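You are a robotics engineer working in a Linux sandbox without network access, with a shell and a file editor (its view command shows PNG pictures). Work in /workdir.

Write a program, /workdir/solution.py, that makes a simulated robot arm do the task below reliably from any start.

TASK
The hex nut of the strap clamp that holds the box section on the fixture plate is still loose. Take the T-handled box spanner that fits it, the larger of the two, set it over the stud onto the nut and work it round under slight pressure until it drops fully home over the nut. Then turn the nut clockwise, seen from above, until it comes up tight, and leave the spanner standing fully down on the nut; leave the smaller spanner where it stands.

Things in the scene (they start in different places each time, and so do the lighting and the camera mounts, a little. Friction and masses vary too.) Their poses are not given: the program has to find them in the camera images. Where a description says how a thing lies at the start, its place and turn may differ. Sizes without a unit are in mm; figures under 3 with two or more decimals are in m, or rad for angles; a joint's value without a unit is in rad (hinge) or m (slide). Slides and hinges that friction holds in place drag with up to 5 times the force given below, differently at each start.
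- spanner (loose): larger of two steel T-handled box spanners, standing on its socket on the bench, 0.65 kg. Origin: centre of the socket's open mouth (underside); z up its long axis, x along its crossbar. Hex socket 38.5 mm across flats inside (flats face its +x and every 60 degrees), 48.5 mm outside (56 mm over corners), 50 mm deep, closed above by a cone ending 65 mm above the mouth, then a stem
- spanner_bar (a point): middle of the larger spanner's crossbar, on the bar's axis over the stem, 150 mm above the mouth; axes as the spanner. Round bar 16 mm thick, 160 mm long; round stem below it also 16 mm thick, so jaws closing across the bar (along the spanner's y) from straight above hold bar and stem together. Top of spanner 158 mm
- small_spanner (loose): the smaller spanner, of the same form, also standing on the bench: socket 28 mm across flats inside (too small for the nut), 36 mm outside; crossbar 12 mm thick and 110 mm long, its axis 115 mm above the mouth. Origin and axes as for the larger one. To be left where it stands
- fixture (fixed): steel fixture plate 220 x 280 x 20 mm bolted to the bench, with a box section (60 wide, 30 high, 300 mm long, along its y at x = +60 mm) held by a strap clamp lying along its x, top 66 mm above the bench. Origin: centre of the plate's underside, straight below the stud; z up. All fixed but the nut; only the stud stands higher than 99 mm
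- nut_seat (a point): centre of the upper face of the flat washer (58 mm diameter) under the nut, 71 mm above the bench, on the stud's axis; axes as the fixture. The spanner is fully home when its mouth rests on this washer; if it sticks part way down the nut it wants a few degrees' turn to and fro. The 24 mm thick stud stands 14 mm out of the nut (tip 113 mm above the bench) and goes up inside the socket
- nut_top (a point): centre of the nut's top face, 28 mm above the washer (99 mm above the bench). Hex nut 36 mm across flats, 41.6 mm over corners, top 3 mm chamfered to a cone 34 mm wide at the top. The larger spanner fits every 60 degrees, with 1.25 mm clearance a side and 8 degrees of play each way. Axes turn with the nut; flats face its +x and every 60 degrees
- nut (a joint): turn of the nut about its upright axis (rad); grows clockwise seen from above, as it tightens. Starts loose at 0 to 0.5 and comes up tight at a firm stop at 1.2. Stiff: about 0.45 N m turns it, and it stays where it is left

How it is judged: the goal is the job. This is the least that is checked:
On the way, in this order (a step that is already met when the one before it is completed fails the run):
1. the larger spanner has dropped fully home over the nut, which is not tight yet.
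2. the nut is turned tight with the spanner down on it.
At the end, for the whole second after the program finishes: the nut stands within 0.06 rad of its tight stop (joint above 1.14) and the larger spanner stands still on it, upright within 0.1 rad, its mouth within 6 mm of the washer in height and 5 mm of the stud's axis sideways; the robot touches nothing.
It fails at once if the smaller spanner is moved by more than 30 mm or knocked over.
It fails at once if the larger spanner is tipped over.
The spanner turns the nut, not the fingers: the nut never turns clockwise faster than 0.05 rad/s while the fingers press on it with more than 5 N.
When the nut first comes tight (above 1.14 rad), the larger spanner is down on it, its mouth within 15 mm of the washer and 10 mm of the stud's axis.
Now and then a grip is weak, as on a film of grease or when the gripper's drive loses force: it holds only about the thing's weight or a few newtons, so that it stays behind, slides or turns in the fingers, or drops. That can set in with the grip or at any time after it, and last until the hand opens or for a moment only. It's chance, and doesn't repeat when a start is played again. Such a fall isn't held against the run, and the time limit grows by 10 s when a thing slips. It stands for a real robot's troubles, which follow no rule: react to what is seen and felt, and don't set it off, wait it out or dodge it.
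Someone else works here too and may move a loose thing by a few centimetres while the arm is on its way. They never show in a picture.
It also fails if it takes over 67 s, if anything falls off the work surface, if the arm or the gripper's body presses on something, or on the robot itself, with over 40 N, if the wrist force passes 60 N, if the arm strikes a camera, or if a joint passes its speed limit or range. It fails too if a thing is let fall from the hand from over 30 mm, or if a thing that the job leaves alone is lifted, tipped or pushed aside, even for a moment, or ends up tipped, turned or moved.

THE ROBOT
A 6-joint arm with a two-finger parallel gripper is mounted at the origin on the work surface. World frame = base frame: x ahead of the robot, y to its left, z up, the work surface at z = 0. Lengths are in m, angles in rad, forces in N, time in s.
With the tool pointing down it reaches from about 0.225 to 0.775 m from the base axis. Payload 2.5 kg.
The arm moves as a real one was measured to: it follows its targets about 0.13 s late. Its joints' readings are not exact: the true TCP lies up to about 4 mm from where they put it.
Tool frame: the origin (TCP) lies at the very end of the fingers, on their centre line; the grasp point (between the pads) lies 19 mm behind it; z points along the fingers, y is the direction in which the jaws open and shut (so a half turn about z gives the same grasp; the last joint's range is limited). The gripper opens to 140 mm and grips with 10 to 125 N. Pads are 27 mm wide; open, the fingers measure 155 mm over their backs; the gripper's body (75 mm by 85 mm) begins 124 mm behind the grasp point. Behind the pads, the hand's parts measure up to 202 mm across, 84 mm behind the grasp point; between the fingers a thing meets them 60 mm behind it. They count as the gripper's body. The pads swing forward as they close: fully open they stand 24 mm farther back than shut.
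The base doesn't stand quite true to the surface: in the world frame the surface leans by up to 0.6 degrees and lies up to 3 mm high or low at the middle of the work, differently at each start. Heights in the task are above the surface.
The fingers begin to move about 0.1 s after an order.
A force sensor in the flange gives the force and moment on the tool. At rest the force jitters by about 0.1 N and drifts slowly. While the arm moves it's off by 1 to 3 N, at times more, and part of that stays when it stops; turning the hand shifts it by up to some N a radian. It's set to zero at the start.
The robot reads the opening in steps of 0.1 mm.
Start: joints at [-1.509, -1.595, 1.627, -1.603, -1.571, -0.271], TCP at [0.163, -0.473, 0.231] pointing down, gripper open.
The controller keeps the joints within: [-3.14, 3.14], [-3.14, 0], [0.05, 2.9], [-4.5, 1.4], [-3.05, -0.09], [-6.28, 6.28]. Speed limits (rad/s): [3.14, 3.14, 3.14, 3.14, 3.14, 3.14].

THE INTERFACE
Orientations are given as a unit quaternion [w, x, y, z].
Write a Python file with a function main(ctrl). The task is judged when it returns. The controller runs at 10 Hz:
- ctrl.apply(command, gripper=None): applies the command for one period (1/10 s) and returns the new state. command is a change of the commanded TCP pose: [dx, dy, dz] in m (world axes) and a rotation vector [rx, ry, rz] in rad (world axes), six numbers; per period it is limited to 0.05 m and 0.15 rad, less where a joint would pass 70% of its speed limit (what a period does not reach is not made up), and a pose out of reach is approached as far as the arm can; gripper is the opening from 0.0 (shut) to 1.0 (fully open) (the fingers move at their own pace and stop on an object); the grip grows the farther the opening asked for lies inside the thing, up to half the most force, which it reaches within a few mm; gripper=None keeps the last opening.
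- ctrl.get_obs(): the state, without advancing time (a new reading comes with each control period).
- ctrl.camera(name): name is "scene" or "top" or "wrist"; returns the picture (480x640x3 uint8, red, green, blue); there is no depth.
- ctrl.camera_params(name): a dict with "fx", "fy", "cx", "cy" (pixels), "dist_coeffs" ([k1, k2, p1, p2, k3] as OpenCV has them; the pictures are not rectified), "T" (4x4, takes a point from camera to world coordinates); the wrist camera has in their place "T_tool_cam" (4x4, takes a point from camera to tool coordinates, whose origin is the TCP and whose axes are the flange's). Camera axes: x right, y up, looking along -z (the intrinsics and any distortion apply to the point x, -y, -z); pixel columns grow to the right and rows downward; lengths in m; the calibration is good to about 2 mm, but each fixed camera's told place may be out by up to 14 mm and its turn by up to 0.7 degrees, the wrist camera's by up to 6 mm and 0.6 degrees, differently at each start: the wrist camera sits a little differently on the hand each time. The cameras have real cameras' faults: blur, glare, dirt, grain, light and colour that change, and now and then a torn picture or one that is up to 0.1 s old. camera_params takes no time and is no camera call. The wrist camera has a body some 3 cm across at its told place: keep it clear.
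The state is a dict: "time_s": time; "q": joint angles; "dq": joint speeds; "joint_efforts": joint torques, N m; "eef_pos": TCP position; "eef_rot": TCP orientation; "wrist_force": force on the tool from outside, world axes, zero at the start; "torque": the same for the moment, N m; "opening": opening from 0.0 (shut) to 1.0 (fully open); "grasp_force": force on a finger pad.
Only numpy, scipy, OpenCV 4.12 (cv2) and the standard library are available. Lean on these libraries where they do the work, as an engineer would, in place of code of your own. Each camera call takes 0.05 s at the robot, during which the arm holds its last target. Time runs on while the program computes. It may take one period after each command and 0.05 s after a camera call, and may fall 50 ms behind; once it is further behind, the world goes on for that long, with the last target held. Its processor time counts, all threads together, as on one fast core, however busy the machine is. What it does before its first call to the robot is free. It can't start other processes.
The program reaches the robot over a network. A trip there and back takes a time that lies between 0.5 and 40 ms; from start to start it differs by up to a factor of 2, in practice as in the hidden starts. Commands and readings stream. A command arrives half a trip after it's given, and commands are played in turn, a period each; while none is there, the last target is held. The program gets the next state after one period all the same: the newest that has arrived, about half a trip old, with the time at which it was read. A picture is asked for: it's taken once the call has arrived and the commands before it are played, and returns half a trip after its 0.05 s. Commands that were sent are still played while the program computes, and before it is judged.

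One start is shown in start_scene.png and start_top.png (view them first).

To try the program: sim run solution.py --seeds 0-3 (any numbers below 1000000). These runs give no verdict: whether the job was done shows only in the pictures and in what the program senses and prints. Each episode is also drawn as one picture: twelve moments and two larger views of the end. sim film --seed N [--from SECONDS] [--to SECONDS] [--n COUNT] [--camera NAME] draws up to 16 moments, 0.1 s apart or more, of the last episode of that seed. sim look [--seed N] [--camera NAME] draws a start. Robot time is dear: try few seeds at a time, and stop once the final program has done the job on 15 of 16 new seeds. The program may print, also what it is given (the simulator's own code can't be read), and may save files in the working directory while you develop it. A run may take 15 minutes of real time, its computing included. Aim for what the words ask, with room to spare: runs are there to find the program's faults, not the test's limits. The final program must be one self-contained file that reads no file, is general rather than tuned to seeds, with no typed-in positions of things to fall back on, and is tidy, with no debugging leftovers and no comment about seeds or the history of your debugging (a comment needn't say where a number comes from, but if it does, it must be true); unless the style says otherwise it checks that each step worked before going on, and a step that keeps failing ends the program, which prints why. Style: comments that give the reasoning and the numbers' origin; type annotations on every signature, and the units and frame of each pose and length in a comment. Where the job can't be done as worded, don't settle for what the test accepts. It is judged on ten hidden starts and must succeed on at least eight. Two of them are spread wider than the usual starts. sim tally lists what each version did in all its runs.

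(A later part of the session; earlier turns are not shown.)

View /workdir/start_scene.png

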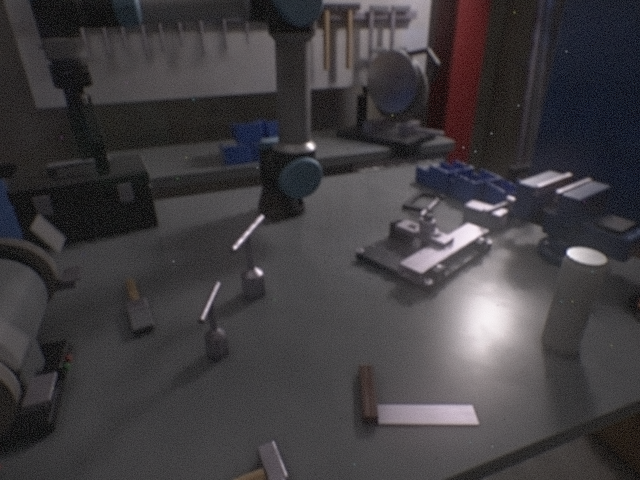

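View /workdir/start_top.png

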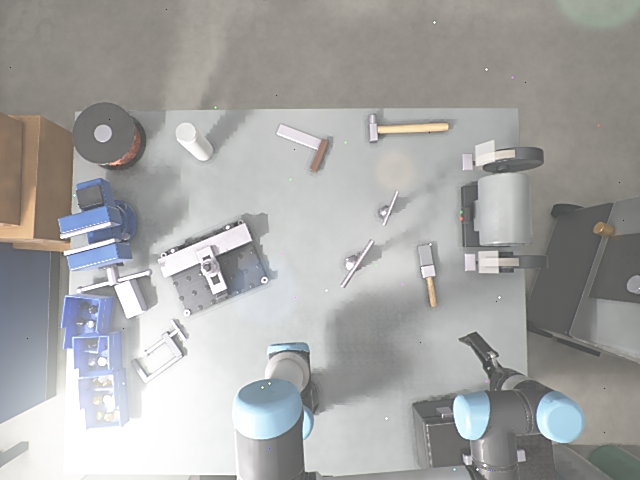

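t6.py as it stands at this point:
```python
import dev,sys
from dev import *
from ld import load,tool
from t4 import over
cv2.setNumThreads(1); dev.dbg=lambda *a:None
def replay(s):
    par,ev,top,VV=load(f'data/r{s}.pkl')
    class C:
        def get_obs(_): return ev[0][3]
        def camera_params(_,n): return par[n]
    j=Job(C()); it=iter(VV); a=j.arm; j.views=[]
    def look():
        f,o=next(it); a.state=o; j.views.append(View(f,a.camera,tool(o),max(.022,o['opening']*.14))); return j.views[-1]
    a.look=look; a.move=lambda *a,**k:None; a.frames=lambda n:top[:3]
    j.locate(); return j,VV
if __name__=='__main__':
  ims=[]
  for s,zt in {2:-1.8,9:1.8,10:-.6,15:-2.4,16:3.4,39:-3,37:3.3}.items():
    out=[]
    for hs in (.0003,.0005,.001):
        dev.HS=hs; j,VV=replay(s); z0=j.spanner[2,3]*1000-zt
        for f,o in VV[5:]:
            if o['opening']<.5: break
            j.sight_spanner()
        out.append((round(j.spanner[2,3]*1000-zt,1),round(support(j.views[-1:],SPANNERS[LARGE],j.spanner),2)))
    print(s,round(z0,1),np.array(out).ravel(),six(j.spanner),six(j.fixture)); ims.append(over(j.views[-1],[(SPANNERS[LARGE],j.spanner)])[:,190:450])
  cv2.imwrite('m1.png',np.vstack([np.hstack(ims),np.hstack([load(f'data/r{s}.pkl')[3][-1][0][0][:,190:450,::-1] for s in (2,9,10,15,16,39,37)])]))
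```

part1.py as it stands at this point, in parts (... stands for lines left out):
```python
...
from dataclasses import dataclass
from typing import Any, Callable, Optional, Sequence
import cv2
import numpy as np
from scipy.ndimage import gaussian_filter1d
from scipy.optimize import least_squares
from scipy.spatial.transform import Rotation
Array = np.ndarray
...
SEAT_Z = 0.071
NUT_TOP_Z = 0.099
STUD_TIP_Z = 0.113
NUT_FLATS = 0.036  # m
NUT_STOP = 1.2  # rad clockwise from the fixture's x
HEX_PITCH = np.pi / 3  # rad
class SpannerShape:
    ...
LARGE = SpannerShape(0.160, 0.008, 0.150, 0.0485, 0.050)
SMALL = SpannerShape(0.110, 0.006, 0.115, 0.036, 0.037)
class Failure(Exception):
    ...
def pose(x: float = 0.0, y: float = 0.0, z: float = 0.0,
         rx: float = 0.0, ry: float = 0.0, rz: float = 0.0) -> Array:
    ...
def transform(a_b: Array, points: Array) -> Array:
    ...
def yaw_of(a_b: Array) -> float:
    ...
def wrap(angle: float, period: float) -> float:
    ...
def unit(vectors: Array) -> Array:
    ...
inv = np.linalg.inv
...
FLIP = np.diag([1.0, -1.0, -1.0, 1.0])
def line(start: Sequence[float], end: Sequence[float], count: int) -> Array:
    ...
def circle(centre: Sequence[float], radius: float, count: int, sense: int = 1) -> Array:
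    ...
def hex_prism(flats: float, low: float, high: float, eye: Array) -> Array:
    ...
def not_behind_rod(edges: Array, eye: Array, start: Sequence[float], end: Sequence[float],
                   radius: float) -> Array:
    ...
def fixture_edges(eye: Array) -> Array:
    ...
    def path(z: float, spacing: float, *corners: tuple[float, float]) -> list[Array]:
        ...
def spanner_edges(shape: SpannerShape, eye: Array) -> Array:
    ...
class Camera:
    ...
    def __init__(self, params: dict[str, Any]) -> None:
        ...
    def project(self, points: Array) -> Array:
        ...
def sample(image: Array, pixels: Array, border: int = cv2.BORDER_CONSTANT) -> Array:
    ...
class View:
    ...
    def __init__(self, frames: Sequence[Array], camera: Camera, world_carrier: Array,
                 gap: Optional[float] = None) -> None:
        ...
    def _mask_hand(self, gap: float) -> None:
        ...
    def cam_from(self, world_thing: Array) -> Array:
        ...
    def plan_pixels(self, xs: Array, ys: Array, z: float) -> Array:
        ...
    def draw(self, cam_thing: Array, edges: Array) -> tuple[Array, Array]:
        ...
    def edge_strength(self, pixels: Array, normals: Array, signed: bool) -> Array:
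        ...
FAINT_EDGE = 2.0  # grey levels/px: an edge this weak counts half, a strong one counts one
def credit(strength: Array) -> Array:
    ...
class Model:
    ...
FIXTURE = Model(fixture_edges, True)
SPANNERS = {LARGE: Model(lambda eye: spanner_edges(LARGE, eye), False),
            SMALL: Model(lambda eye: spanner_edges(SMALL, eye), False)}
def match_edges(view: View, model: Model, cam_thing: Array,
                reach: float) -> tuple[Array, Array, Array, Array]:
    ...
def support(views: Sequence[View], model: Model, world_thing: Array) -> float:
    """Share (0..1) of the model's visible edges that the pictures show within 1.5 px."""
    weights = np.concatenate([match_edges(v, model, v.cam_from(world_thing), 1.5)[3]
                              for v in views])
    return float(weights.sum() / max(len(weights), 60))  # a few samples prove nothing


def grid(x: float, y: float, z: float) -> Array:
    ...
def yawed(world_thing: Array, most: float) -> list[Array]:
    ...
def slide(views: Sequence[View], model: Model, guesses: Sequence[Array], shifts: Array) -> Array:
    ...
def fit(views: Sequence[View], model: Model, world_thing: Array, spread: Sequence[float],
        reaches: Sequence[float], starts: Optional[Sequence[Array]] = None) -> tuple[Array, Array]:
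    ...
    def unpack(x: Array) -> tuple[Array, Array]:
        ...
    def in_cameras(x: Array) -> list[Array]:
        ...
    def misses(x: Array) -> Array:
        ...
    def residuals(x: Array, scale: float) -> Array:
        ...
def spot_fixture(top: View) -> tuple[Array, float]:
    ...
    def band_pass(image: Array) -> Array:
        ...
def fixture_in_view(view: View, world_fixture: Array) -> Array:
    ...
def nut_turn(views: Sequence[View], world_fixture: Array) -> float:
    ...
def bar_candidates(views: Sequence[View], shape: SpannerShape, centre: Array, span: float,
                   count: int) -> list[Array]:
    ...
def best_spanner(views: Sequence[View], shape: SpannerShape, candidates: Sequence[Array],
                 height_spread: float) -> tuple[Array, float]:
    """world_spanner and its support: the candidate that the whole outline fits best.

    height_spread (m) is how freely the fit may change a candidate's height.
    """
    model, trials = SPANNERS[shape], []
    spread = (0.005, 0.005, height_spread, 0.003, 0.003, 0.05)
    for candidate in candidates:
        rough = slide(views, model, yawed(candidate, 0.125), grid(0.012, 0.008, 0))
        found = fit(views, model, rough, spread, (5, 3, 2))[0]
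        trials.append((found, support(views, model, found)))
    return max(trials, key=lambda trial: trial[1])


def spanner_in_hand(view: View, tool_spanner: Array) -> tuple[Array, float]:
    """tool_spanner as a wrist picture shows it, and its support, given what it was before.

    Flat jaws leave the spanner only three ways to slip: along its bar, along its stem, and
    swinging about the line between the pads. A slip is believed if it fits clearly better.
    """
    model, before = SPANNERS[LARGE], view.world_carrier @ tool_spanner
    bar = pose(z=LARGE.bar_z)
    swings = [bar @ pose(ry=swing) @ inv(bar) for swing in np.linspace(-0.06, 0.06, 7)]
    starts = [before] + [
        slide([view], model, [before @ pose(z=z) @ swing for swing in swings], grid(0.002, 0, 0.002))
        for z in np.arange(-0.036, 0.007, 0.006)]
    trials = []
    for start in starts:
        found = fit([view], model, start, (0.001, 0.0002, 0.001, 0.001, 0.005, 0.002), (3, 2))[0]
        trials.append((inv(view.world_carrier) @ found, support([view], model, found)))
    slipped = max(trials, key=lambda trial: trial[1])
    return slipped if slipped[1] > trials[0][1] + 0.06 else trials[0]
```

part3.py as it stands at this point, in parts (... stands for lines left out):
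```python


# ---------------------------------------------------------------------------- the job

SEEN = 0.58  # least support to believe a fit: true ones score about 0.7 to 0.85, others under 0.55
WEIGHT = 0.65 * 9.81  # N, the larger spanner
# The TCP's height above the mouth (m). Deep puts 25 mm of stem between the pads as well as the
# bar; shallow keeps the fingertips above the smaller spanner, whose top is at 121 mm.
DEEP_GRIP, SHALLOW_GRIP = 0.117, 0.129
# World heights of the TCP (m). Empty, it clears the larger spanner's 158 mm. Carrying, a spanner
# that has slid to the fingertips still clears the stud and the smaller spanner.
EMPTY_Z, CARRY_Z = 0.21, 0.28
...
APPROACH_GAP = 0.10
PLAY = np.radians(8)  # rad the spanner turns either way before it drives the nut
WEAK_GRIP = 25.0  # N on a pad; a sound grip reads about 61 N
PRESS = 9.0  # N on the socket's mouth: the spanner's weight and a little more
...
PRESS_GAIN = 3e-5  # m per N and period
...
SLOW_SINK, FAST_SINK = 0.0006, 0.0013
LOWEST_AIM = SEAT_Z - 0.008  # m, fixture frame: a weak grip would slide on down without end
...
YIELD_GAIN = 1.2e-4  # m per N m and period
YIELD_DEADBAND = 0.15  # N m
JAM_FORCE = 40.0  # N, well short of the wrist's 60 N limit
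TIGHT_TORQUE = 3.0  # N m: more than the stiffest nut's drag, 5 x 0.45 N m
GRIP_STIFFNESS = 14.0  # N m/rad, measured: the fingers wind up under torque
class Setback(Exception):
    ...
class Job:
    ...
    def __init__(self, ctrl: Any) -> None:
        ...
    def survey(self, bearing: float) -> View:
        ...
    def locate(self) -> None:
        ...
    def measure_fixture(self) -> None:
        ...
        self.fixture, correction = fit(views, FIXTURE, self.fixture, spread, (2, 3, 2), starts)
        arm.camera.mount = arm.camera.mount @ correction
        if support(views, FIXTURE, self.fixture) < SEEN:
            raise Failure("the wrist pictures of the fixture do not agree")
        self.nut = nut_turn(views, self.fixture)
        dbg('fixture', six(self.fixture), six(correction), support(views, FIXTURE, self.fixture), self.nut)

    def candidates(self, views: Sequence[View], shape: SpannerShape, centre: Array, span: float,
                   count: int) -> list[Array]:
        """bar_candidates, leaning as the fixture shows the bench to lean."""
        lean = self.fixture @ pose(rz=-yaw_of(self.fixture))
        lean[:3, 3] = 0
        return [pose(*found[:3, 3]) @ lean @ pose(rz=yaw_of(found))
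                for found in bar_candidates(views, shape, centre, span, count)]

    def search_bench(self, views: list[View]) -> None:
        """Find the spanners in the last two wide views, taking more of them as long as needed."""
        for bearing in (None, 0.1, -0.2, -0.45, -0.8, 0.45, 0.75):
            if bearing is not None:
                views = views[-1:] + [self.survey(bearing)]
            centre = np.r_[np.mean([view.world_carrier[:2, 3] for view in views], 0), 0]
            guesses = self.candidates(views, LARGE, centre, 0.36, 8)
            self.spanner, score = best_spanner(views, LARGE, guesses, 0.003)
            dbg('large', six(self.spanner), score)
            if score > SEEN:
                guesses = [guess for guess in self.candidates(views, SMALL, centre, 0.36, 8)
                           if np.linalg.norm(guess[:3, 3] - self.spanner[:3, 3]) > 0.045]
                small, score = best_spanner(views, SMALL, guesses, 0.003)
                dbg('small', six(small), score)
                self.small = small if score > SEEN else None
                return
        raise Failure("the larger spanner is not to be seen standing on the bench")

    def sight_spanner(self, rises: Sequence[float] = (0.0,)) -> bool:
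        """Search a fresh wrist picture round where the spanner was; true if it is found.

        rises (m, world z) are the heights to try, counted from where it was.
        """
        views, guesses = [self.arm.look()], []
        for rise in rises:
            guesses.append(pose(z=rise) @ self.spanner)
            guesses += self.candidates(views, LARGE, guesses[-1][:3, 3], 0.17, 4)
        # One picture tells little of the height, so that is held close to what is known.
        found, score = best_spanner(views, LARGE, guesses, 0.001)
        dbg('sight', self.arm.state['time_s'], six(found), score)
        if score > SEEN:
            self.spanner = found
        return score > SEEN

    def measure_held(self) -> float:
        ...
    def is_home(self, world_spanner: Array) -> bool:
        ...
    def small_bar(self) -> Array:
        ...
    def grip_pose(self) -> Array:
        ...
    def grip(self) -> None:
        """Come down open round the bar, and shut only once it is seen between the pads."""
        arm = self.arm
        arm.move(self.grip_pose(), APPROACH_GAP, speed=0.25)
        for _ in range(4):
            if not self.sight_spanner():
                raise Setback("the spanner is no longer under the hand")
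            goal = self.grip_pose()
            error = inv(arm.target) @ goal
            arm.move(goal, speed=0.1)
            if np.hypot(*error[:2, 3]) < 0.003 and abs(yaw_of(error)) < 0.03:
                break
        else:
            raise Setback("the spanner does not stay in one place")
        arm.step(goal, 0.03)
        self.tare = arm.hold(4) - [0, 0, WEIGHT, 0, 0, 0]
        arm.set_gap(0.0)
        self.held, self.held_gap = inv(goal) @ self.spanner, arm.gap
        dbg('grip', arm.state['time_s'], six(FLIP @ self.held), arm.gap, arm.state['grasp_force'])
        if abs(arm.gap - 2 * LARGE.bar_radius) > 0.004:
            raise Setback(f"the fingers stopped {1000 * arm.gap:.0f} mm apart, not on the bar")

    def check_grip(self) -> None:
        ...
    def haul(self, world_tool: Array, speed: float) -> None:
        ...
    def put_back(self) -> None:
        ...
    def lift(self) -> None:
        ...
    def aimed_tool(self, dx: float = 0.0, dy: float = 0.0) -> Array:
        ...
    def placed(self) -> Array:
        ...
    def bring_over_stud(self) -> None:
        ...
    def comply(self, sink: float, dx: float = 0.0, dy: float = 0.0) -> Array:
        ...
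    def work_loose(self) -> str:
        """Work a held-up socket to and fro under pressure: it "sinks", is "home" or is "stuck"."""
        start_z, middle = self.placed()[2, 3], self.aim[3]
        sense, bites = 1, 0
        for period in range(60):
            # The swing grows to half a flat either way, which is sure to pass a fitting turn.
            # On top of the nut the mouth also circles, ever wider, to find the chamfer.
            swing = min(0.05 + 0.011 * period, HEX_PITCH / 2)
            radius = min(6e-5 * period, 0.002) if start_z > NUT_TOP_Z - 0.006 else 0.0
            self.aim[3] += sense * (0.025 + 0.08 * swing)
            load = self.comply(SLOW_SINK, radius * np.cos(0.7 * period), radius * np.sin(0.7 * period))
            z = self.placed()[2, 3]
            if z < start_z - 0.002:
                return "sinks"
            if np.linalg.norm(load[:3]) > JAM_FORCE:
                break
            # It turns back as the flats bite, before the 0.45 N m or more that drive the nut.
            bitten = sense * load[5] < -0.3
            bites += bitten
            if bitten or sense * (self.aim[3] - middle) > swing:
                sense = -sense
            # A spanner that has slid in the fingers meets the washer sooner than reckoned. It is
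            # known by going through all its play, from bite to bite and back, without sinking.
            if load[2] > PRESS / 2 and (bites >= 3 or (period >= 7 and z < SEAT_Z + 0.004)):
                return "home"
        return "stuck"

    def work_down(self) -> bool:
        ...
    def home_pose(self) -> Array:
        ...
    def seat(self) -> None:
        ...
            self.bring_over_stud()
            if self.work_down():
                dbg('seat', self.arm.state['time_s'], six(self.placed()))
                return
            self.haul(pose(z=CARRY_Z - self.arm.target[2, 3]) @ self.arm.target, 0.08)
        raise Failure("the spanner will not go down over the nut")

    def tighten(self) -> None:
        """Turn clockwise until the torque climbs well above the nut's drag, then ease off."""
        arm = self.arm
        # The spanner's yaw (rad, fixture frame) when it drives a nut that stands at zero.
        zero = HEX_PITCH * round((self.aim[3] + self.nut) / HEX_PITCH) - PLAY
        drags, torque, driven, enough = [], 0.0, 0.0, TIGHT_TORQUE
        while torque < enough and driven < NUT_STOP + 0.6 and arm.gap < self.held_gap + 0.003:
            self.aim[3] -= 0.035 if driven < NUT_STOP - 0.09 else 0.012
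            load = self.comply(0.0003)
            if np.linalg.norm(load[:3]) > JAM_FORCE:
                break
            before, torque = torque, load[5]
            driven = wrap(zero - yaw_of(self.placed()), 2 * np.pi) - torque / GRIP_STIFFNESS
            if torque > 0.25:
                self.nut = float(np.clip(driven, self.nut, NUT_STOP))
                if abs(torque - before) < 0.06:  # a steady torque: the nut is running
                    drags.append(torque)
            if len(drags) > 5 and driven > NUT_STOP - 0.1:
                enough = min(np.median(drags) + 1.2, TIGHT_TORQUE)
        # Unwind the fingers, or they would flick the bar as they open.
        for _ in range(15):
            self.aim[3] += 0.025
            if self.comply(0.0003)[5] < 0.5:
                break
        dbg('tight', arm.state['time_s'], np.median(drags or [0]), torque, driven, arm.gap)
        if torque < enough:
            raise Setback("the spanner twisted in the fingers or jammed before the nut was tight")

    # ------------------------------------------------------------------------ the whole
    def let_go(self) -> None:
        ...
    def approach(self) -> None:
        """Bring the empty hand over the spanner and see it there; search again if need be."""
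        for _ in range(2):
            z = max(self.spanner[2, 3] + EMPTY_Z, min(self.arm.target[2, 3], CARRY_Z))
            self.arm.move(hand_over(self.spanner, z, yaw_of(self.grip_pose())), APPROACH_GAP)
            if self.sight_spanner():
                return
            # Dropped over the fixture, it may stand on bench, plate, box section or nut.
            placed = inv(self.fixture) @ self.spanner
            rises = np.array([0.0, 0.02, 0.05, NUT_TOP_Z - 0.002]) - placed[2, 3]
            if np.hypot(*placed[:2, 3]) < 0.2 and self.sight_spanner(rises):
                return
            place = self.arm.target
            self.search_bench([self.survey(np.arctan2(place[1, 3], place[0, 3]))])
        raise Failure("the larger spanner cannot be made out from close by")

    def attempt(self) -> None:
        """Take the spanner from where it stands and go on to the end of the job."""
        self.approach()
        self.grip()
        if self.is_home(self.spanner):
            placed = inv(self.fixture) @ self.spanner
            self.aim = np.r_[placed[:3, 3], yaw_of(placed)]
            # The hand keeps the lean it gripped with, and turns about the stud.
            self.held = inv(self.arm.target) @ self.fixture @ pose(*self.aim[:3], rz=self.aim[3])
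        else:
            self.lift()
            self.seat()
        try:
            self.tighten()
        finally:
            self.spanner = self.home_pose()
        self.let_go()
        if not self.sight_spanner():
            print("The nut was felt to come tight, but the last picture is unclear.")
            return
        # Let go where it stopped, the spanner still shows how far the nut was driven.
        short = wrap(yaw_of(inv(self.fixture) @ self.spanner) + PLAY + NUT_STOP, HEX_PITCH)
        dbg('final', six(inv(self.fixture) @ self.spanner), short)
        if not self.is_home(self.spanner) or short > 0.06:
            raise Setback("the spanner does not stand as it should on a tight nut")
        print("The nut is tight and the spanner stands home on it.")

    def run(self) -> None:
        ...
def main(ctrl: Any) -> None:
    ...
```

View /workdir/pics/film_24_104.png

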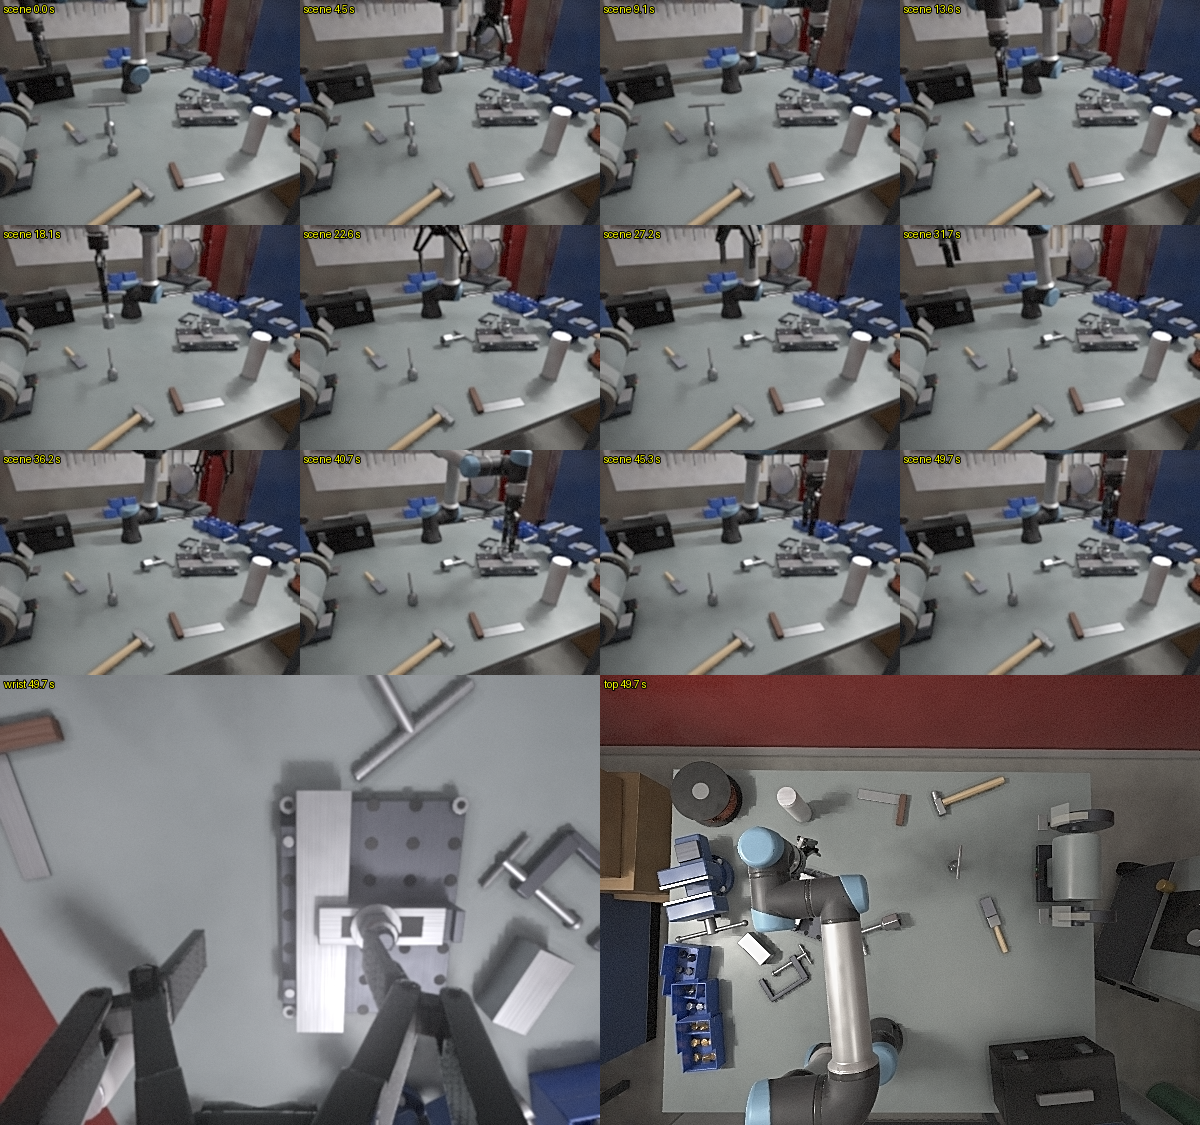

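```bash
cd /workdir; python3 - <<'E'
s=open('part1.py').read()
s=s.replace("np.linspace(-0.06, 0.06, 7)","np.linspace(-0.04, 0.04, 5)").replace("trials[0][1] + 0.06","trials[0][1] + 0.1")
s=s.replace("max(len(weights), 60)","max(len(weights), 90)")
s=s.replace('''    starts = [before] + [
        slide([view], model, [before @ pose(z=z) @ swing for swing in swings], grid(0.002, 0, 0.002))
        for z in np.arange(-0.036, 0.007, 0.006)]
''','''    starts = [before]
    for z in np.arange(-0.036, 0.007, 0.006):  # m along the stem, down to the fingertips
        guesses = [before @ pose(z=z) @ swing for swing in swings]
        starts.append(slide([view], model, guesses, grid(0.002, 0, 0.002)))
''')
open('part1.py','w').write(s)
s=open('part3.py').read()
def cut(a,b,new):
    global s
    i=s.index(a); j=s.index(b,i); s=s[:i]+new+s[j:]
cut("    def candidates(","    def search_bench(",'''    def candidates(self, views: Sequence[View], shape: SpannerShape, centre: Array, span: float,
                   count: int) -> list[Array]:
        """The bar_candidates that lie off the fixture, whose long edges pass for bars.

        They are made to lean as the fixture shows the bench to lean.
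        """
        lean = self.fixture @ pose(rz=-yaw_of(self.fixture))
        lean[:3, 3] = 0
        plate = (0.11, 0.14)  # m, half sizes in the fixture's x and y
        return [pose(*found[:3, 3]) @ lean @ pose(rz=yaw_of(found))
                for found in bar_candidates(views, shape, centre, span, 2 * count)
                if (abs((inv(self.fixture) @ found)[:2, 3]) > plate).any()][:count]

''')
cut("    def sight_spanner(","        # One picture tells",'''    def sight_spanner(self) -> bool:
        """Search a fresh wrist picture round where the spanner was; true if it is found."""
        views, guesses = [self.arm.look()], [self.spanner]
        placed = inv(self.fixture) @ self.spanner
        if np.hypot(*placed[:2, 3]) < 0.01:
            # On the stud it is home or perched on the nut, and may have turned as it was let go.
            guesses = [self.fixture @ pose(z=z, rz=yaw_of(placed) + turn)
                       for z in (SEAT_Z, NUT_TOP_Z - 0.003) for turn in (-0.25, 0.0, 0.25)]
        else:
            guesses += self.candidates(views, LARGE, self.spanner[:3, 3], 0.17, 4)
''')
cut("            # Dropped over the fixture, it may","            place = self.arm.target","")
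s=s.replace("true ones score about 0.7 to 0.85, others under 0.55","true ones score about 0.7 to 0.95, most others 0.5")
s=s.replace("SEEN = 0.58  # least support to believe a fit: true ones score about 0.7 to 0.95, most others 0.5","# The least support to believe a fit: true ones score about 0.7 to 0.95, clutter 0.3 to 0.55.\nSEEN = 0.58")
s=s.replace('''        print("The nut is tight and the spanner stands home on it.")''','''        print(f"Done: the nut stopped against {torque:.1f} N m, at {NUT_STOP - short:.2f} rad by "
              "the last picture, and the spanner stands home on it.")''')
s=s.replace("            self.tighten()","            torque = self.tighten()").replace('''    def tighten(self) -> None:
        """Turn clockwise until the torque climbs well above the nut's drag, then ease off."""''','''    def tighten(self) -> float:
        """Turn clockwise until the torque climbs well above the nut's drag; returns it (N m)."""''').replace('''before the nut was tight")
''','''before the nut was tight")
        return torque
''')
s=s.replace("        while torque < enough and driven","        # driven is the nut's joint value (rad) as the hand's turn implies it. The steps shorten\n        # where the stop is due. A bar that prises the fingers apart shows a weak grip.\n        while torque < enough and driven")
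s=s.replace("            load = self.comply(SLOW_SINK, radius * np.cos(0.7 * period), radius * np.sin(0.7 * period))","            phase = 0.7 * period\n            load = self.comply(SLOW_SINK, radius * np.cos(phase), radius * np.sin(phase))")
s=s.replace("        arm.step(goal, 0.03)\n","        # Nearly shut, the hand still touches nothing: the moment to read the sensor's zero.\n        arm.step(goal, 0.03)\n")
open('part3.py','w').write(s)
s=open('part1.py').read()
s=s.replace('''        trials.append((found, support(views, model, found)))
    return max(trials, key=lambda trial: trial[1])''','''        trials.append((found, support(views, model, found)))
    return max(trials, key=lambda trial: trial[1], default=(np.eye(4), 0.0))''')
open('part1.py','w').write(s)
E
cat > mk.sh <<'E'
cat part1.py part2.py part3.py rec.py > dev.py
cat part1.py part2.py part3.py | grep -v '^ *dbg(\|^ *trace(' > solution.py
E
bash mk.sh; awk 'length>100{print FILENAME":"NR}' solution.py
cat > t9.py <<'E'
from t6 import *
j,VV=replay('D'); V=[View(f,j.arm.camera,tool(o),o['opening']*.14) for f,o in VV[5:] if o['eef_pos'][2]>.39]
for i in range(len(V)):
    v=V[max(i-1,0):i+1]; c=np.r_[np.mean([w.world_carrier[:2,3] for w in v],0),0]; S,sc=best_spanner(v,LARGE,j.candidates(v,LARGE,c,.36,8),.003); print(six(S),round(sc,2))
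for s in (2,9,10,15,16,39,37,100,101,102,103,104,105):
    j,VV=replay(s); a=six(j.spanner); sm=j.small is not None; f,o=VV[-1]; j.arm.look=lambda:View(f,j.arm.camera,tool(o),o['opening']*.14)
    j.spanner=j.fixture@pose(z=SEAT_Z,rz=yaw_of(inv(j.fixture)@tool(o))); ok=j.sight_spanner(); P=inv(j.fixture)@j.spanner
    print(s,a[:3],sm,ok,six(P),round(wrap(yaw_of(P)+PLAY+NUT_STOP,HEX_PITCH),3))
E
OMP_NUM_THREADS=1 python3 t9.py; sed -n '/^# -* the job/,$p' solution.py
```

```text
[ 577.9  182.4    3.8   10.9    2.3 1236.3] 0.48
[ 567.1  157.7   -0.7    7.7    3.8 1244.3] 0.47
[ 575.5  186.1   -6.7   10.     3.9 1231.1] 0.46
[ 562.8  134.5    8.4   11.9    1.7 1231.5] 0.42
[ 426.7 -385.7   -5.3    9.4    3.   405.5] 0.4
[434.4 111.1  -0.3  10.1   3.  341.4] 0.47
2 [ 609.8 -161.5    0. ] True True [ -0.4  -0.3  71.2  -1.5  -0.6 754.3] -0.001
9 [526.5 -46.8   3.1] True True [  -0.1    0.4   71.5   -1.    -0.4 -289.7] 0.003
10 [ 548.5 -146.1    0. ] True True [   -0.3     0.6    71.1    -0.8     0.5 -1346.1] -0.006
15 [ 550.2 -234.1   -1.2] True True [  -0.1    0.3   70.6   -0.1   -0.2 -291.9] 0.0
16 [ 547.9 -229.     2.2] True True [  -0.2    0.2   71.8   -2.1    1.  -296.8] -0.004
39 [ 392.8 -195.1   -3.5] True True [ -0.3   0.   71.7  -0.7  -0.3 762.2] 0.007
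37 [ 563.6 -414.9    0.7] True True [  -0.4    0.5   70.8   -1.3   -0.6 -291.1] 0.001
100 [591.8 -77.1   2.6] True True [  -0.4    0.1   71.1    0.2    0.4 -287.3] 0.005
101 [ 635.2 -176.1    3.6] True True [ -0.4  -0.2  71.4  -0.9   0.2 751.6] -0.003
102 [ 536.  -229.8   -3. ] True True [  -0.6    0.1   71.2   -0.1   -0.5 -291.4] 0.001
103 [ 397.3 -252.3   -1.3] True True [ -0.1   0.4  71.5  -0.5   0.5 759.3] 0.005
104 [ 457.1 -234.    -1.1] True True [ -0.8  -0.3  71.5  -1.7  -0.8 759.6] 0.005
105 [ 556.1 -230.8    2.7] True True [   -0.2     1.1    70.3    -1.     -1.5 -1334. ] 0.006
# ---------------------------------------------------------------------------- the job

# The least support to believe a fit: true ones score about 0.7 to 0.95, clutter 0.3 to 0.55.
SEEN = 0.58
WEIGHT = 0.65 * 9.81  # N, the larger spanner
# The TCP's height above the mouth (m). Deep puts 25 mm of stem between the pads as well as the
# bar; shallow keeps the fingertips above the smaller spanner, whose top is at 121 mm.
DEEP_GRIP, SHALLOW_GRIP = 0.117, 0.129
# World heights of the TCP (m). Empty, it clears the larger spanner's 158 mm. Carrying, a spanner
# that has slid to the fingertips still clears the stud and the smaller spanner.
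EMPTY_Z, CARRY_Z = 0.21, 0.28
# Between the pads on the way down (m): 42 mm to spare each side, should the spanner be moved
# just then, yet a hand 40 mm slimmer than fully open.
APPROACH_GAP = 0.10
PLAY = np.radians(8)  # rad the spanner turns either way before it drives the nut
WEAK_GRIP = 25.0  # N on a pad; a sound grip reads about 61 N
PRESS = 9.0  # N on the socket's mouth: the spanner's weight and a little more
# Arm and grip measured about 10 N/mm stiff downwards. With two periods' lag the force loop
# stays calm if it takes out under a third of the error in a period.
PRESS_GAIN = 3e-5  # m per N and period
# Contact is felt two periods late, so these steps down (m) land with about 12 and 30 N.
SLOW_SINK, FAST_SINK = 0.0006, 0.0013
LOWEST_AIM = SEAT_Z - 0.008  # m, fixture frame: a weak grip would slide on down without end
# Sideways loads are read from the moment, which is much steadier than the force.
YIELD_GAIN = 1.2e-4  # m per N m and period
YIELD_DEADBAND = 0.15  # N m
JAM_FORCE = 40.0  # N, well short of the wrist's 60 N limit
TIGHT_TORQUE = 3.0  # N m: more than the stiffest nut's drag, 5 x 0.45 N m
GRIP_STIFFNESS = 14.0  # N m/rad, measured: the fingers wind up under torque


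class Setback(Exception):
    """A step went wrong in a way that a fresh grip may mend; the message says how."""


class Job:
    """The steps of the task, and what has been learnt about the scene so far."""

    def __init__(self, ctrl: Any) -> None:
        self.arm = Arm(ctrl)
        self.top = Camera(ctrl.camera_params("top"))
        self.fixture = np.eye(4)  # world_fixture
        self.nut = 0.0  # the nut's joint value (rad)
        self.spanner = np.eye(4)  # world_spanner where it last stood
        self.small: Optional[Array] = None  # the smaller spanner's world pose, if seen
        self.held = np.eye(4)  # tool_spanner
        self.held_gap = 0.0  # m between the pads in a sound grip
        self.tare = np.zeros(6)  # the wrench with the spanner hanging free
        # The mouth's commanded x, y, z (m) and yaw (rad) in the fixture frame, over the stud.
        self.aim = np.zeros(4)

    # ------------------------------------------------------------------------ looking

    def survey(self, bearing: float) -> View:
        """A wide wrist view from high over the middle of the reach, at a world bearing (rad)."""
        self.arm.move(pose(rz=bearing) @ pose(0.54, 0, 0.40, rz=-0.9) @ FLIP, STROKE)
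        return self.arm.look()

    def locate(self) -> None:
        """Find fixture, nut and spanners."""
        self.fixture, score = spot_fixture(View(self.arm.frames("top"), self.top, np.eye(4)))
        if score < 0.3:
            raise Failure("the top camera does not show the fixture")
        # These are taken on the way, but read once the camera's mount has been measured.
        views = [self.survey(bearing) for bearing in (-0.62, -0.25)]
        self.measure_fixture()
        self.search_bench(views)

    def measure_fixture(self) -> None:
        """Fit the fixture and the wrist camera's mount together.

        As the hand turns over the stud an error of the mount turns with it and the fixture does
        not, which tells them apart. The stud is so placed in the arm's own, slightly wrong,
        coordinates, at the very posture in which the spanner will be set on it.
        """
        arm, views, starts = self.arm, [], []
        for yaw, z in ((-1.4, 0.26), (-0.2, 0.20), (1.0, EMPTY_Z), (0.4, 0.26), (-0.8, EMPTY_Z)):
            arm.move(hand_over(self.fixture, z, yaw))
            view = arm.look()
            found = fixture_in_view(view, self.fixture)
            if support([view], FIXTURE, found) > SEEN:  # else glare has washed it out
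                self.fixture = pose(*found[:2, 3], rz=yaw_of(found))
                views.append(view)
                starts.append(found)
            if len(views) == 3:
                break
        if len(views) < 2:
            raise Failure("the wrist camera cannot make out the fixture")
        # The bench's height and lean and the mount's errors are about as the task bounds them.
        spread = [0.02, 0.02, 0.003, 0.006, 0.006, 0.1] + [0.004] * 3 + [0.007] * 3
        self.fixture, correction = fit(views, FIXTURE, self.fixture, spread, (2, 3, 2), starts)
        arm.camera.mount = arm.camera.mount @ correction
        if support(views, FIXTURE, self.fixture) < SEEN:
            raise Failure("the wrist pictures of the fixture do not agree")
        self.nut = nut_turn(views, self.fixture)

    def candidates(self, views: Sequence[View], shape: SpannerShape, centre: Array, span: float,
                   count: int) -> list[Array]:
        """The bar_candidates that lie off the fixture, whose long edges pass for bars.

        They are made to lean as the fixture shows the bench to lean.
        """
        lean = self.fixture @ pose(rz=-yaw_of(self.fixture))
        lean[:3, 3] = 0
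        plate = (0.11, 0.14)  # m, half sizes in the fixture's x and y
        return [pose(*found[:3, 3]) @ lean @ pose(rz=yaw_of(found))
                for found in bar_candidates(views, shape, centre, span, 2 * count)
                if (abs((inv(self.fixture) @ found)[:2, 3]) > plate).any()][:count]

    def search_bench(self, views: list[View]) -> None:
        """Find the spanners in the last two wide views, taking more of them as long as needed."""
        for bearing in (None, 0.1, -0.2, -0.45, -0.8, 0.45, 0.75):
            if bearing is not None:
                views = views[-1:] + [self.survey(bearing)]
            centre = np.r_[np.mean([view.world_carrier[:2, 3] for view in views], 0), 0]
            guesses = self.candidates(views, LARGE, centre, 0.36, 8)
            self.spanner, score = best_spanner(views, LARGE, guesses, 0.003)
            if score > SEEN:
                guesses = [guess for guess in self.candidates(views, SMALL, centre, 0.36, 8)
                           if np.linalg.norm(guess[:3, 3] - self.spanner[:3, 3]) > 0.045]
                small, score = best_spanner(views, SMALL, guesses, 0.003)
                self.small = small if score > SEEN else None
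                return
        raise Failure("the larger spanner is not to be seen standing on the bench")

    def sight_spanner(self) -> bool:
        """Search a fresh wrist picture round where the spanner was; true if it is found."""
        views, guesses = [self.arm.look()], [self.spanner]
        placed = inv(self.fixture) @ self.spanner
        if np.hypot(*placed[:2, 3]) < 0.01:
            # On the stud it is home or perched on the nut, and may have turned as it was let go.
            guesses = [self.fixture @ pose(z=z, rz=yaw_of(placed) + turn)
                       for z in (SEAT_Z, NUT_TOP_Z - 0.003) for turn in (-0.25, 0.0, 0.25)]
        else:
            guesses += self.candidates(views, LARGE, self.spanner[:3, 3], 0.17, 4)
        # One picture tells little of the height, so that is held close to what is known.
        found, score = best_spanner(views, LARGE, guesses, 0.001)
        if score > SEEN:
            self.spanner = found
        return score > SEEN

    def measure_held(self) -> float:
        """Update the spanner's pose in the hand; returns how far its mouth has shifted (m)."""
        held, score = spanner_in_hand(self.arm.look(), self.held)
        self.check_grip()
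        if score < 0.45:  # steel against steel shows few edges: keep to the last good sighting
            return 0.0
        shift = float(np.linalg.norm(held[:3, 3] - self.held[:3, 3]))
        self.held = held
        return shift

    def is_home(self, world_spanner: Array) -> bool:
        """Whether a spanner so placed stands upright on the washer."""
        placed = inv(self.fixture) @ world_spanner
        return bool(np.hypot(*placed[:2, 3]) < 0.005 and abs(placed[2, 3] - SEAT_Z) < 0.005
                    and placed[2, 2] > np.cos(0.07))

    # ------------------------------------------------------------------------ gripping

    def small_bar(self) -> Array:
        """Points along the smaller spanner's bar, as x and y (m) in the larger one's frame."""
        half = SMALL.bar_length / 2
        points = np.linspace((-half, 0, 0), (half, 0, 0), 23)
        return transform(inv(self.spanner) @ self.small, points)[:, :2]

    def grip_pose(self) -> Array:
        """world_tool to grip the spanner where it stands, by the shorter turn of the hand."""
        # The closing fingers sweep 14 mm either way in x and 58 mm in y; 30 mm is to spare.
        crowded = self.small is None or (abs(self.small_bar()) < (0.044, 0.088)).all(1).any()
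        height = SHALLOW_GRIP if crowded else DEEP_GRIP
        if self.spanner[:2, 0] @ self.arm.target[:2, 0] < 0:
            self.spanner = self.spanner @ pose(rz=np.pi)
        return self.spanner @ pose(z=height) @ FLIP

    def grip(self) -> None:
        """Come down open round the bar, and shut only once it is seen between the pads."""
        arm = self.arm
        arm.move(self.grip_pose(), APPROACH_GAP, speed=0.25)
        for _ in range(4):
            if not self.sight_spanner():
                raise Setback("the spanner is no longer under the hand")
            goal = self.grip_pose()
            error = inv(arm.target) @ goal
            arm.move(goal, speed=0.1)
            if np.hypot(*error[:2, 3]) < 0.003 and abs(yaw_of(error)) < 0.03:
                break
        else:
            raise Setback("the spanner does not stay in one place")
        # Nearly shut, the hand still touches nothing: the moment to read the sensor's zero.
        arm.step(goal, 0.03)
        self.tare = arm.hold(4) - [0, 0, WEIGHT, 0, 0, 0]
        arm.set_gap(0.0)
        self.held, self.held_gap = inv(goal) @ self.spanner, arm.gap
        if abs(arm.gap - 2 * LARGE.bar_radius) > 0.004:
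            raise Setback(f"the fingers stopped {1000 * arm.gap:.0f} mm apart, not on the bar")

    def check_grip(self) -> None:
        """Raise if the fingers have shut further than the bar allows."""
        if self.arm.gap < self.held_gap - 0.004:
            # It has fallen straight down: over the stud, or else to the bench.
            placed = self.placed()
            z = SEAT_Z if np.hypot(*placed[:2, 3]) < 0.01 else 0.0
            self.spanner = self.fixture @ pose(*placed[:2, 3], z, rz=yaw_of(placed))
            raise Setback("the spanner has slipped out of the fingers")

    def haul(self, world_tool: Array, speed: float) -> None:
        """Move gently with the spanner (peak speed in m/s), minding the grip."""
        for waypoint in self.arm.path(world_tool, speed, accel=0.7):
            self.arm.step(waypoint)
            self.check_grip()

    def put_back(self) -> None:
        """Stand the held spanner where it was taken from, by touch, as it may have slid."""
        arm = self.arm
        self.measure_held()
        self.haul(self.spanner @ pose(z=0.003) @ inv(self.held), 0.1)
        for _ in range(15):
            if (arm.wrench - self.tare)[2] > WEIGHT / 2:
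                break
            arm.step(pose(z=-0.0006) @ arm.target)

    def lift(self) -> None:
        """Raise the spanner 8 mm, see and feel that it came, and go on up while the grip lasts."""
        arm = self.arm
        self.haul(pose(z=0.008) @ arm.target, 0.05)
        slid = self.measure_held()
        missing = (arm.hold(1) - self.tare)[2]  # N of its weight that the hand does not bear
        if missing > WEIGHT / 2 or slid > 0.005 or arm.state["grasp_force"] < WEAK_GRIP:
            self.put_back()
            raise Setback("the grip was too weak to lift the spanner")
        if self.small is not None:
            # The socket, 28 mm in radius, must not come up under the smaller spanner's bar.
            nearest = min(self.small_bar(), key=np.linalg.norm)
            away = -unit(nearest) * max(0.042 - np.linalg.norm(nearest), 0.0)
            self.haul(pose(*(self.spanner[:2, :2] @ away)) @ arm.target, 0.1)
        # From this low it can be put back gently, however far it has slid.
        low = pose(z=0.035) @ arm.target
        for waypoint in arm.path(pose(z=CARRY_Z - arm.target[2, 3]) @ arm.target, 0.3, 0.7):
            arm.step(waypoint)
            self.check_grip()
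            if arm.state["grasp_force"] < WEAK_GRIP:
                self.haul(low, 0.3)
                self.put_back()
                raise Setback("the grip went weak on the way up")

    # ------------------------------------------------------------------------ on the nut

    def aimed_tool(self, dx: float = 0.0, dy: float = 0.0) -> Array:
        """world_tool that puts the mouth at self.aim, shifted by dx, dy (m, fixture frame)."""
        x, y, z, yaw = self.aim
        return self.fixture @ pose(x + dx, y + dy, z, rz=yaw) @ inv(self.held)

    def placed(self) -> Array:
        """fixture_spanner of the held spanner, by the arm's readings."""
        return inv(self.fixture) @ self.arm.tool @ self.held

    def bring_over_stud(self) -> None:
        """Hold the socket 12 mm over the stud's tip, with its flats in line with the nut's."""
        arm, yaw = self.arm, yaw_of(self.placed())
        self.aim = np.array([0, 0, STUD_TIP_Z + 0.012, yaw + wrap(-self.nut - yaw, HEX_PITCH)])
        above = self.aimed_tool()
        above[2, 3] = CARRY_Z
        self.haul(above, 0.35)
        self.measure_held()
        self.haul(self.aimed_tool(), 0.1)
        arm.settle()
        self.tare = arm.hold(2)

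    def comply(self, sink: float, dx: float = 0.0, dy: float = 0.0) -> Array:
        """For one period press down lightly and give way sideways; returns the contact wrench.

        sink is the way down (m) in a period while nothing is touched; dx, dy as in aimed_tool.
        """
        load = self.arm.wrench - self.tare
        self.aim[2] += -sink if load[2] < 3.0 else max(PRESS_GAIN * (load[2] - PRESS), -sink)
        # A push on the socket's side and one on its rim both tilt the moment such that
        # z x moment points the way to the nut's centre.
        way = self.fixture[:3, :3].T @ np.cross([0, 0, 1], load[3:])
        give = np.clip(YIELD_GAIN * (np.linalg.norm(way) - YIELD_DEADBAND), 0, 0.0005)
        self.aim[:2] += give * unit(way)[:2]
        self.aim[2] = max(self.aim[2], LOWEST_AIM)
        self.arm.step(self.aimed_tool(dx, dy))
        self.check_grip()
        load = self.arm.wrench - self.tare
        return load

    def work_loose(self) -> str:
        """Work a held-up socket to and fro under pressure: it "sinks", is "home" or is "stuck"."""
        start_z, middle = self.placed()[2, 3], self.aim[3]
        sense, bites = 1, 0
        for period in range(60):
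            # The swing grows to half a flat either way, which is sure to pass a fitting turn.
            # On top of the nut the mouth also circles, ever wider, to find the chamfer.
            swing = min(0.05 + 0.011 * period, HEX_PITCH / 2)
            radius = min(6e-5 * period, 0.002) if start_z > NUT_TOP_Z - 0.006 else 0.0
            self.aim[3] += sense * (0.025 + 0.08 * swing)
            phase = 0.7 * period
            load = self.comply(SLOW_SINK, radius * np.cos(phase), radius * np.sin(phase))
            z = self.placed()[2, 3]
            if z < start_z - 0.002:
                return "sinks"
            if np.linalg.norm(load[:3]) > JAM_FORCE:
                break
            # It turns back as the flats bite, before the 0.45 N m or more that drive the nut.
            bitten = sense * load[5] < -0.3
            bites += bitten
            if bitten or sense * (self.aim[3] - middle) > swing:
                sense = -sense
            # A spanner that has slid in the fingers meets the washer sooner than reckoned. It is
            # known by going through all its play, from bite to bite and back, without sinking.
            if load[2] > PRESS / 2 and (bites >= 3 or (period >= 7 and z < SEAT_Z + 0.004)):
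                return "home"
        return "stuck"

    def work_down(self) -> bool:
        """Lower the socket, working it loose wherever it is held up. True once it is home."""
        while self.aim[2] > LOWEST_AIM:
            # Slowly wherever the mouth is due to meet the nut's chamfer or the washer.
            slow = abs(self.aim[2] - (NUT_TOP_Z - 0.002)) < 0.005 or self.aim[2] < SEAT_Z + 0.003
            if self.comply(SLOW_SINK if slow else FAST_SINK)[2] > PRESS / 2:
                outcome = self.work_loose()
                if outcome != "sinks":
                    return outcome == "home"
        self.spanner = self.home_pose()
        raise Setback("the fingers slid down the spanner instead of pressing it home")

    def home_pose(self) -> Array:
        """world_spanner on the washer, turned as the hand is."""
        return self.fixture @ pose(z=SEAT_Z, rz=yaw_of(self.placed()))

    def seat(self) -> None:
        """Get the spanner home; if it will not go, draw it off, measure it and try again."""
        for _ in range(3):
            self.bring_over_stud()
            if self.work_down():
                return
            self.haul(pose(z=CARRY_Z - self.arm.target[2, 3]) @ self.arm.target, 0.08)
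        raise Failure("the spanner will not go down over the nut")

    def tighten(self) -> float:
        """Turn clockwise until the torque climbs well above the nut's drag; returns it (N m)."""
        arm = self.arm
        # The spanner's yaw (rad, fixture frame) when it drives a nut that stands at zero.
        zero = HEX_PITCH * round((self.aim[3] + self.nut) / HEX_PITCH) - PLAY
        drags, torque, driven, enough = [], 0.0, 0.0, TIGHT_TORQUE
        # driven is the nut's joint value (rad) as the hand's turn implies it. The steps shorten
        # where the stop is due. A bar that prises the fingers apart shows a weak grip.
        while torque < enough and driven < NUT_STOP + 0.6 and arm.gap < self.held_gap + 0.003:
            self.aim[3] -= 0.035 if driven < NUT_STOP - 0.09 else 0.012
            load = self.comply(0.0003)
            if np.linalg.norm(load[:3]) > JAM_FORCE:
                break
            before, torque = torque, load[5]
            driven = wrap(zero - yaw_of(self.placed()), 2 * np.pi) - torque / GRIP_STIFFNESS
            if torque > 0.25:
                self.nut = float(np.clip(driven, self.nut, NUT_STOP))
                if abs(torque - before) < 0.06:  # a steady torque: the nut is running
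                    drags.append(torque)
            if len(drags) > 5 and driven > NUT_STOP - 0.1:
                enough = min(np.median(drags) + 1.2, TIGHT_TORQUE)
        # Unwind the fingers, or they would flick the bar as they open.
        for _ in range(15):
            self.aim[3] += 0.025
            if self.comply(0.0003)[5] < 0.5:
                break
        if torque < enough:
            raise Setback("the spanner twisted in the fingers or jammed before the nut was tight")
        return torque

    # ------------------------------------------------------------------------ the whole

    def let_go(self) -> None:
        """Open the hand and draw it up clear of the bar of the standing spanner."""
        arm = self.arm
        arm.set_gap(0.07)
        rise = max(self.spanner[2, 3] + EMPTY_Z - arm.target[2, 3], 0.0)
        arm.move(pose(z=rise) @ arm.target, APPROACH_GAP, speed=0.2)

    def approach(self) -> None:
        """Bring the empty hand over the spanner and see it there; search again if need be."""
        for _ in range(2):
            z = max(self.spanner[2, 3] + EMPTY_Z, min(self.arm.target[2, 3], CARRY_Z))
            self.arm.move(hand_over(self.spanner, z, yaw_of(self.grip_pose())), APPROACH_GAP)
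            if self.sight_spanner():
                return
            place = self.arm.target
            self.search_bench([self.survey(np.arctan2(place[1, 3], place[0, 3]))])
        raise Failure("the larger spanner cannot be made out from close by")

    def attempt(self) -> None:
        """Take the spanner from where it stands and go on to the end of the job."""
        self.approach()
        self.grip()
        if self.is_home(self.spanner):
            placed = inv(self.fixture) @ self.spanner
            self.aim = np.r_[placed[:3, 3], yaw_of(placed)]
            # The hand keeps the lean it gripped with, and turns about the stud.
            self.held = inv(self.arm.target) @ self.fixture @ pose(*self.aim[:3], rz=self.aim[3])
        else:
            self.lift()
            self.seat()
        try:
            torque = self.tighten()
        finally:
            self.spanner = self.home_pose()
        self.let_go()
        if not self.sight_spanner():
            print("The nut was felt to come tight, but the last picture is unclear.")
            return
        # Let go where it stopped, the spanner still shows how far the nut was driven.
        short = wrap(yaw_of(inv(self.fixture) @ self.spanner) + PLAY + NUT_STOP, HEX_PITCH)
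        if not self.is_home(self.spanner) or short > 0.06:
            raise Setback("the spanner does not stand as it should on a tight nut")
        print(f"Done: the nut stopped against {torque:.1f} N m, at {NUT_STOP - short:.2f} rad by "
              "the last picture, and the spanner stands home on it.")

    def run(self) -> None:
        """Do the job, with a fresh grip after each setback."""
        self.locate()
        for _ in range(4):
            try:
                self.attempt()
                return
            except Setback as setback:
                print(f"At {self.arm.state['time_s']:.1f} s {setback}.")
                self.let_go()
        raise Failure("four grips in a row went wrong")


def main(ctrl: Any) -> None:
    """Do the job, or print why it could not be done."""
    cv2.setNumThreads(1)  # processor time counts over all threads
    try:
        Job(ctrl).run()
    except Failure as failure:
        print(f"Stopped: {failure}.")
```

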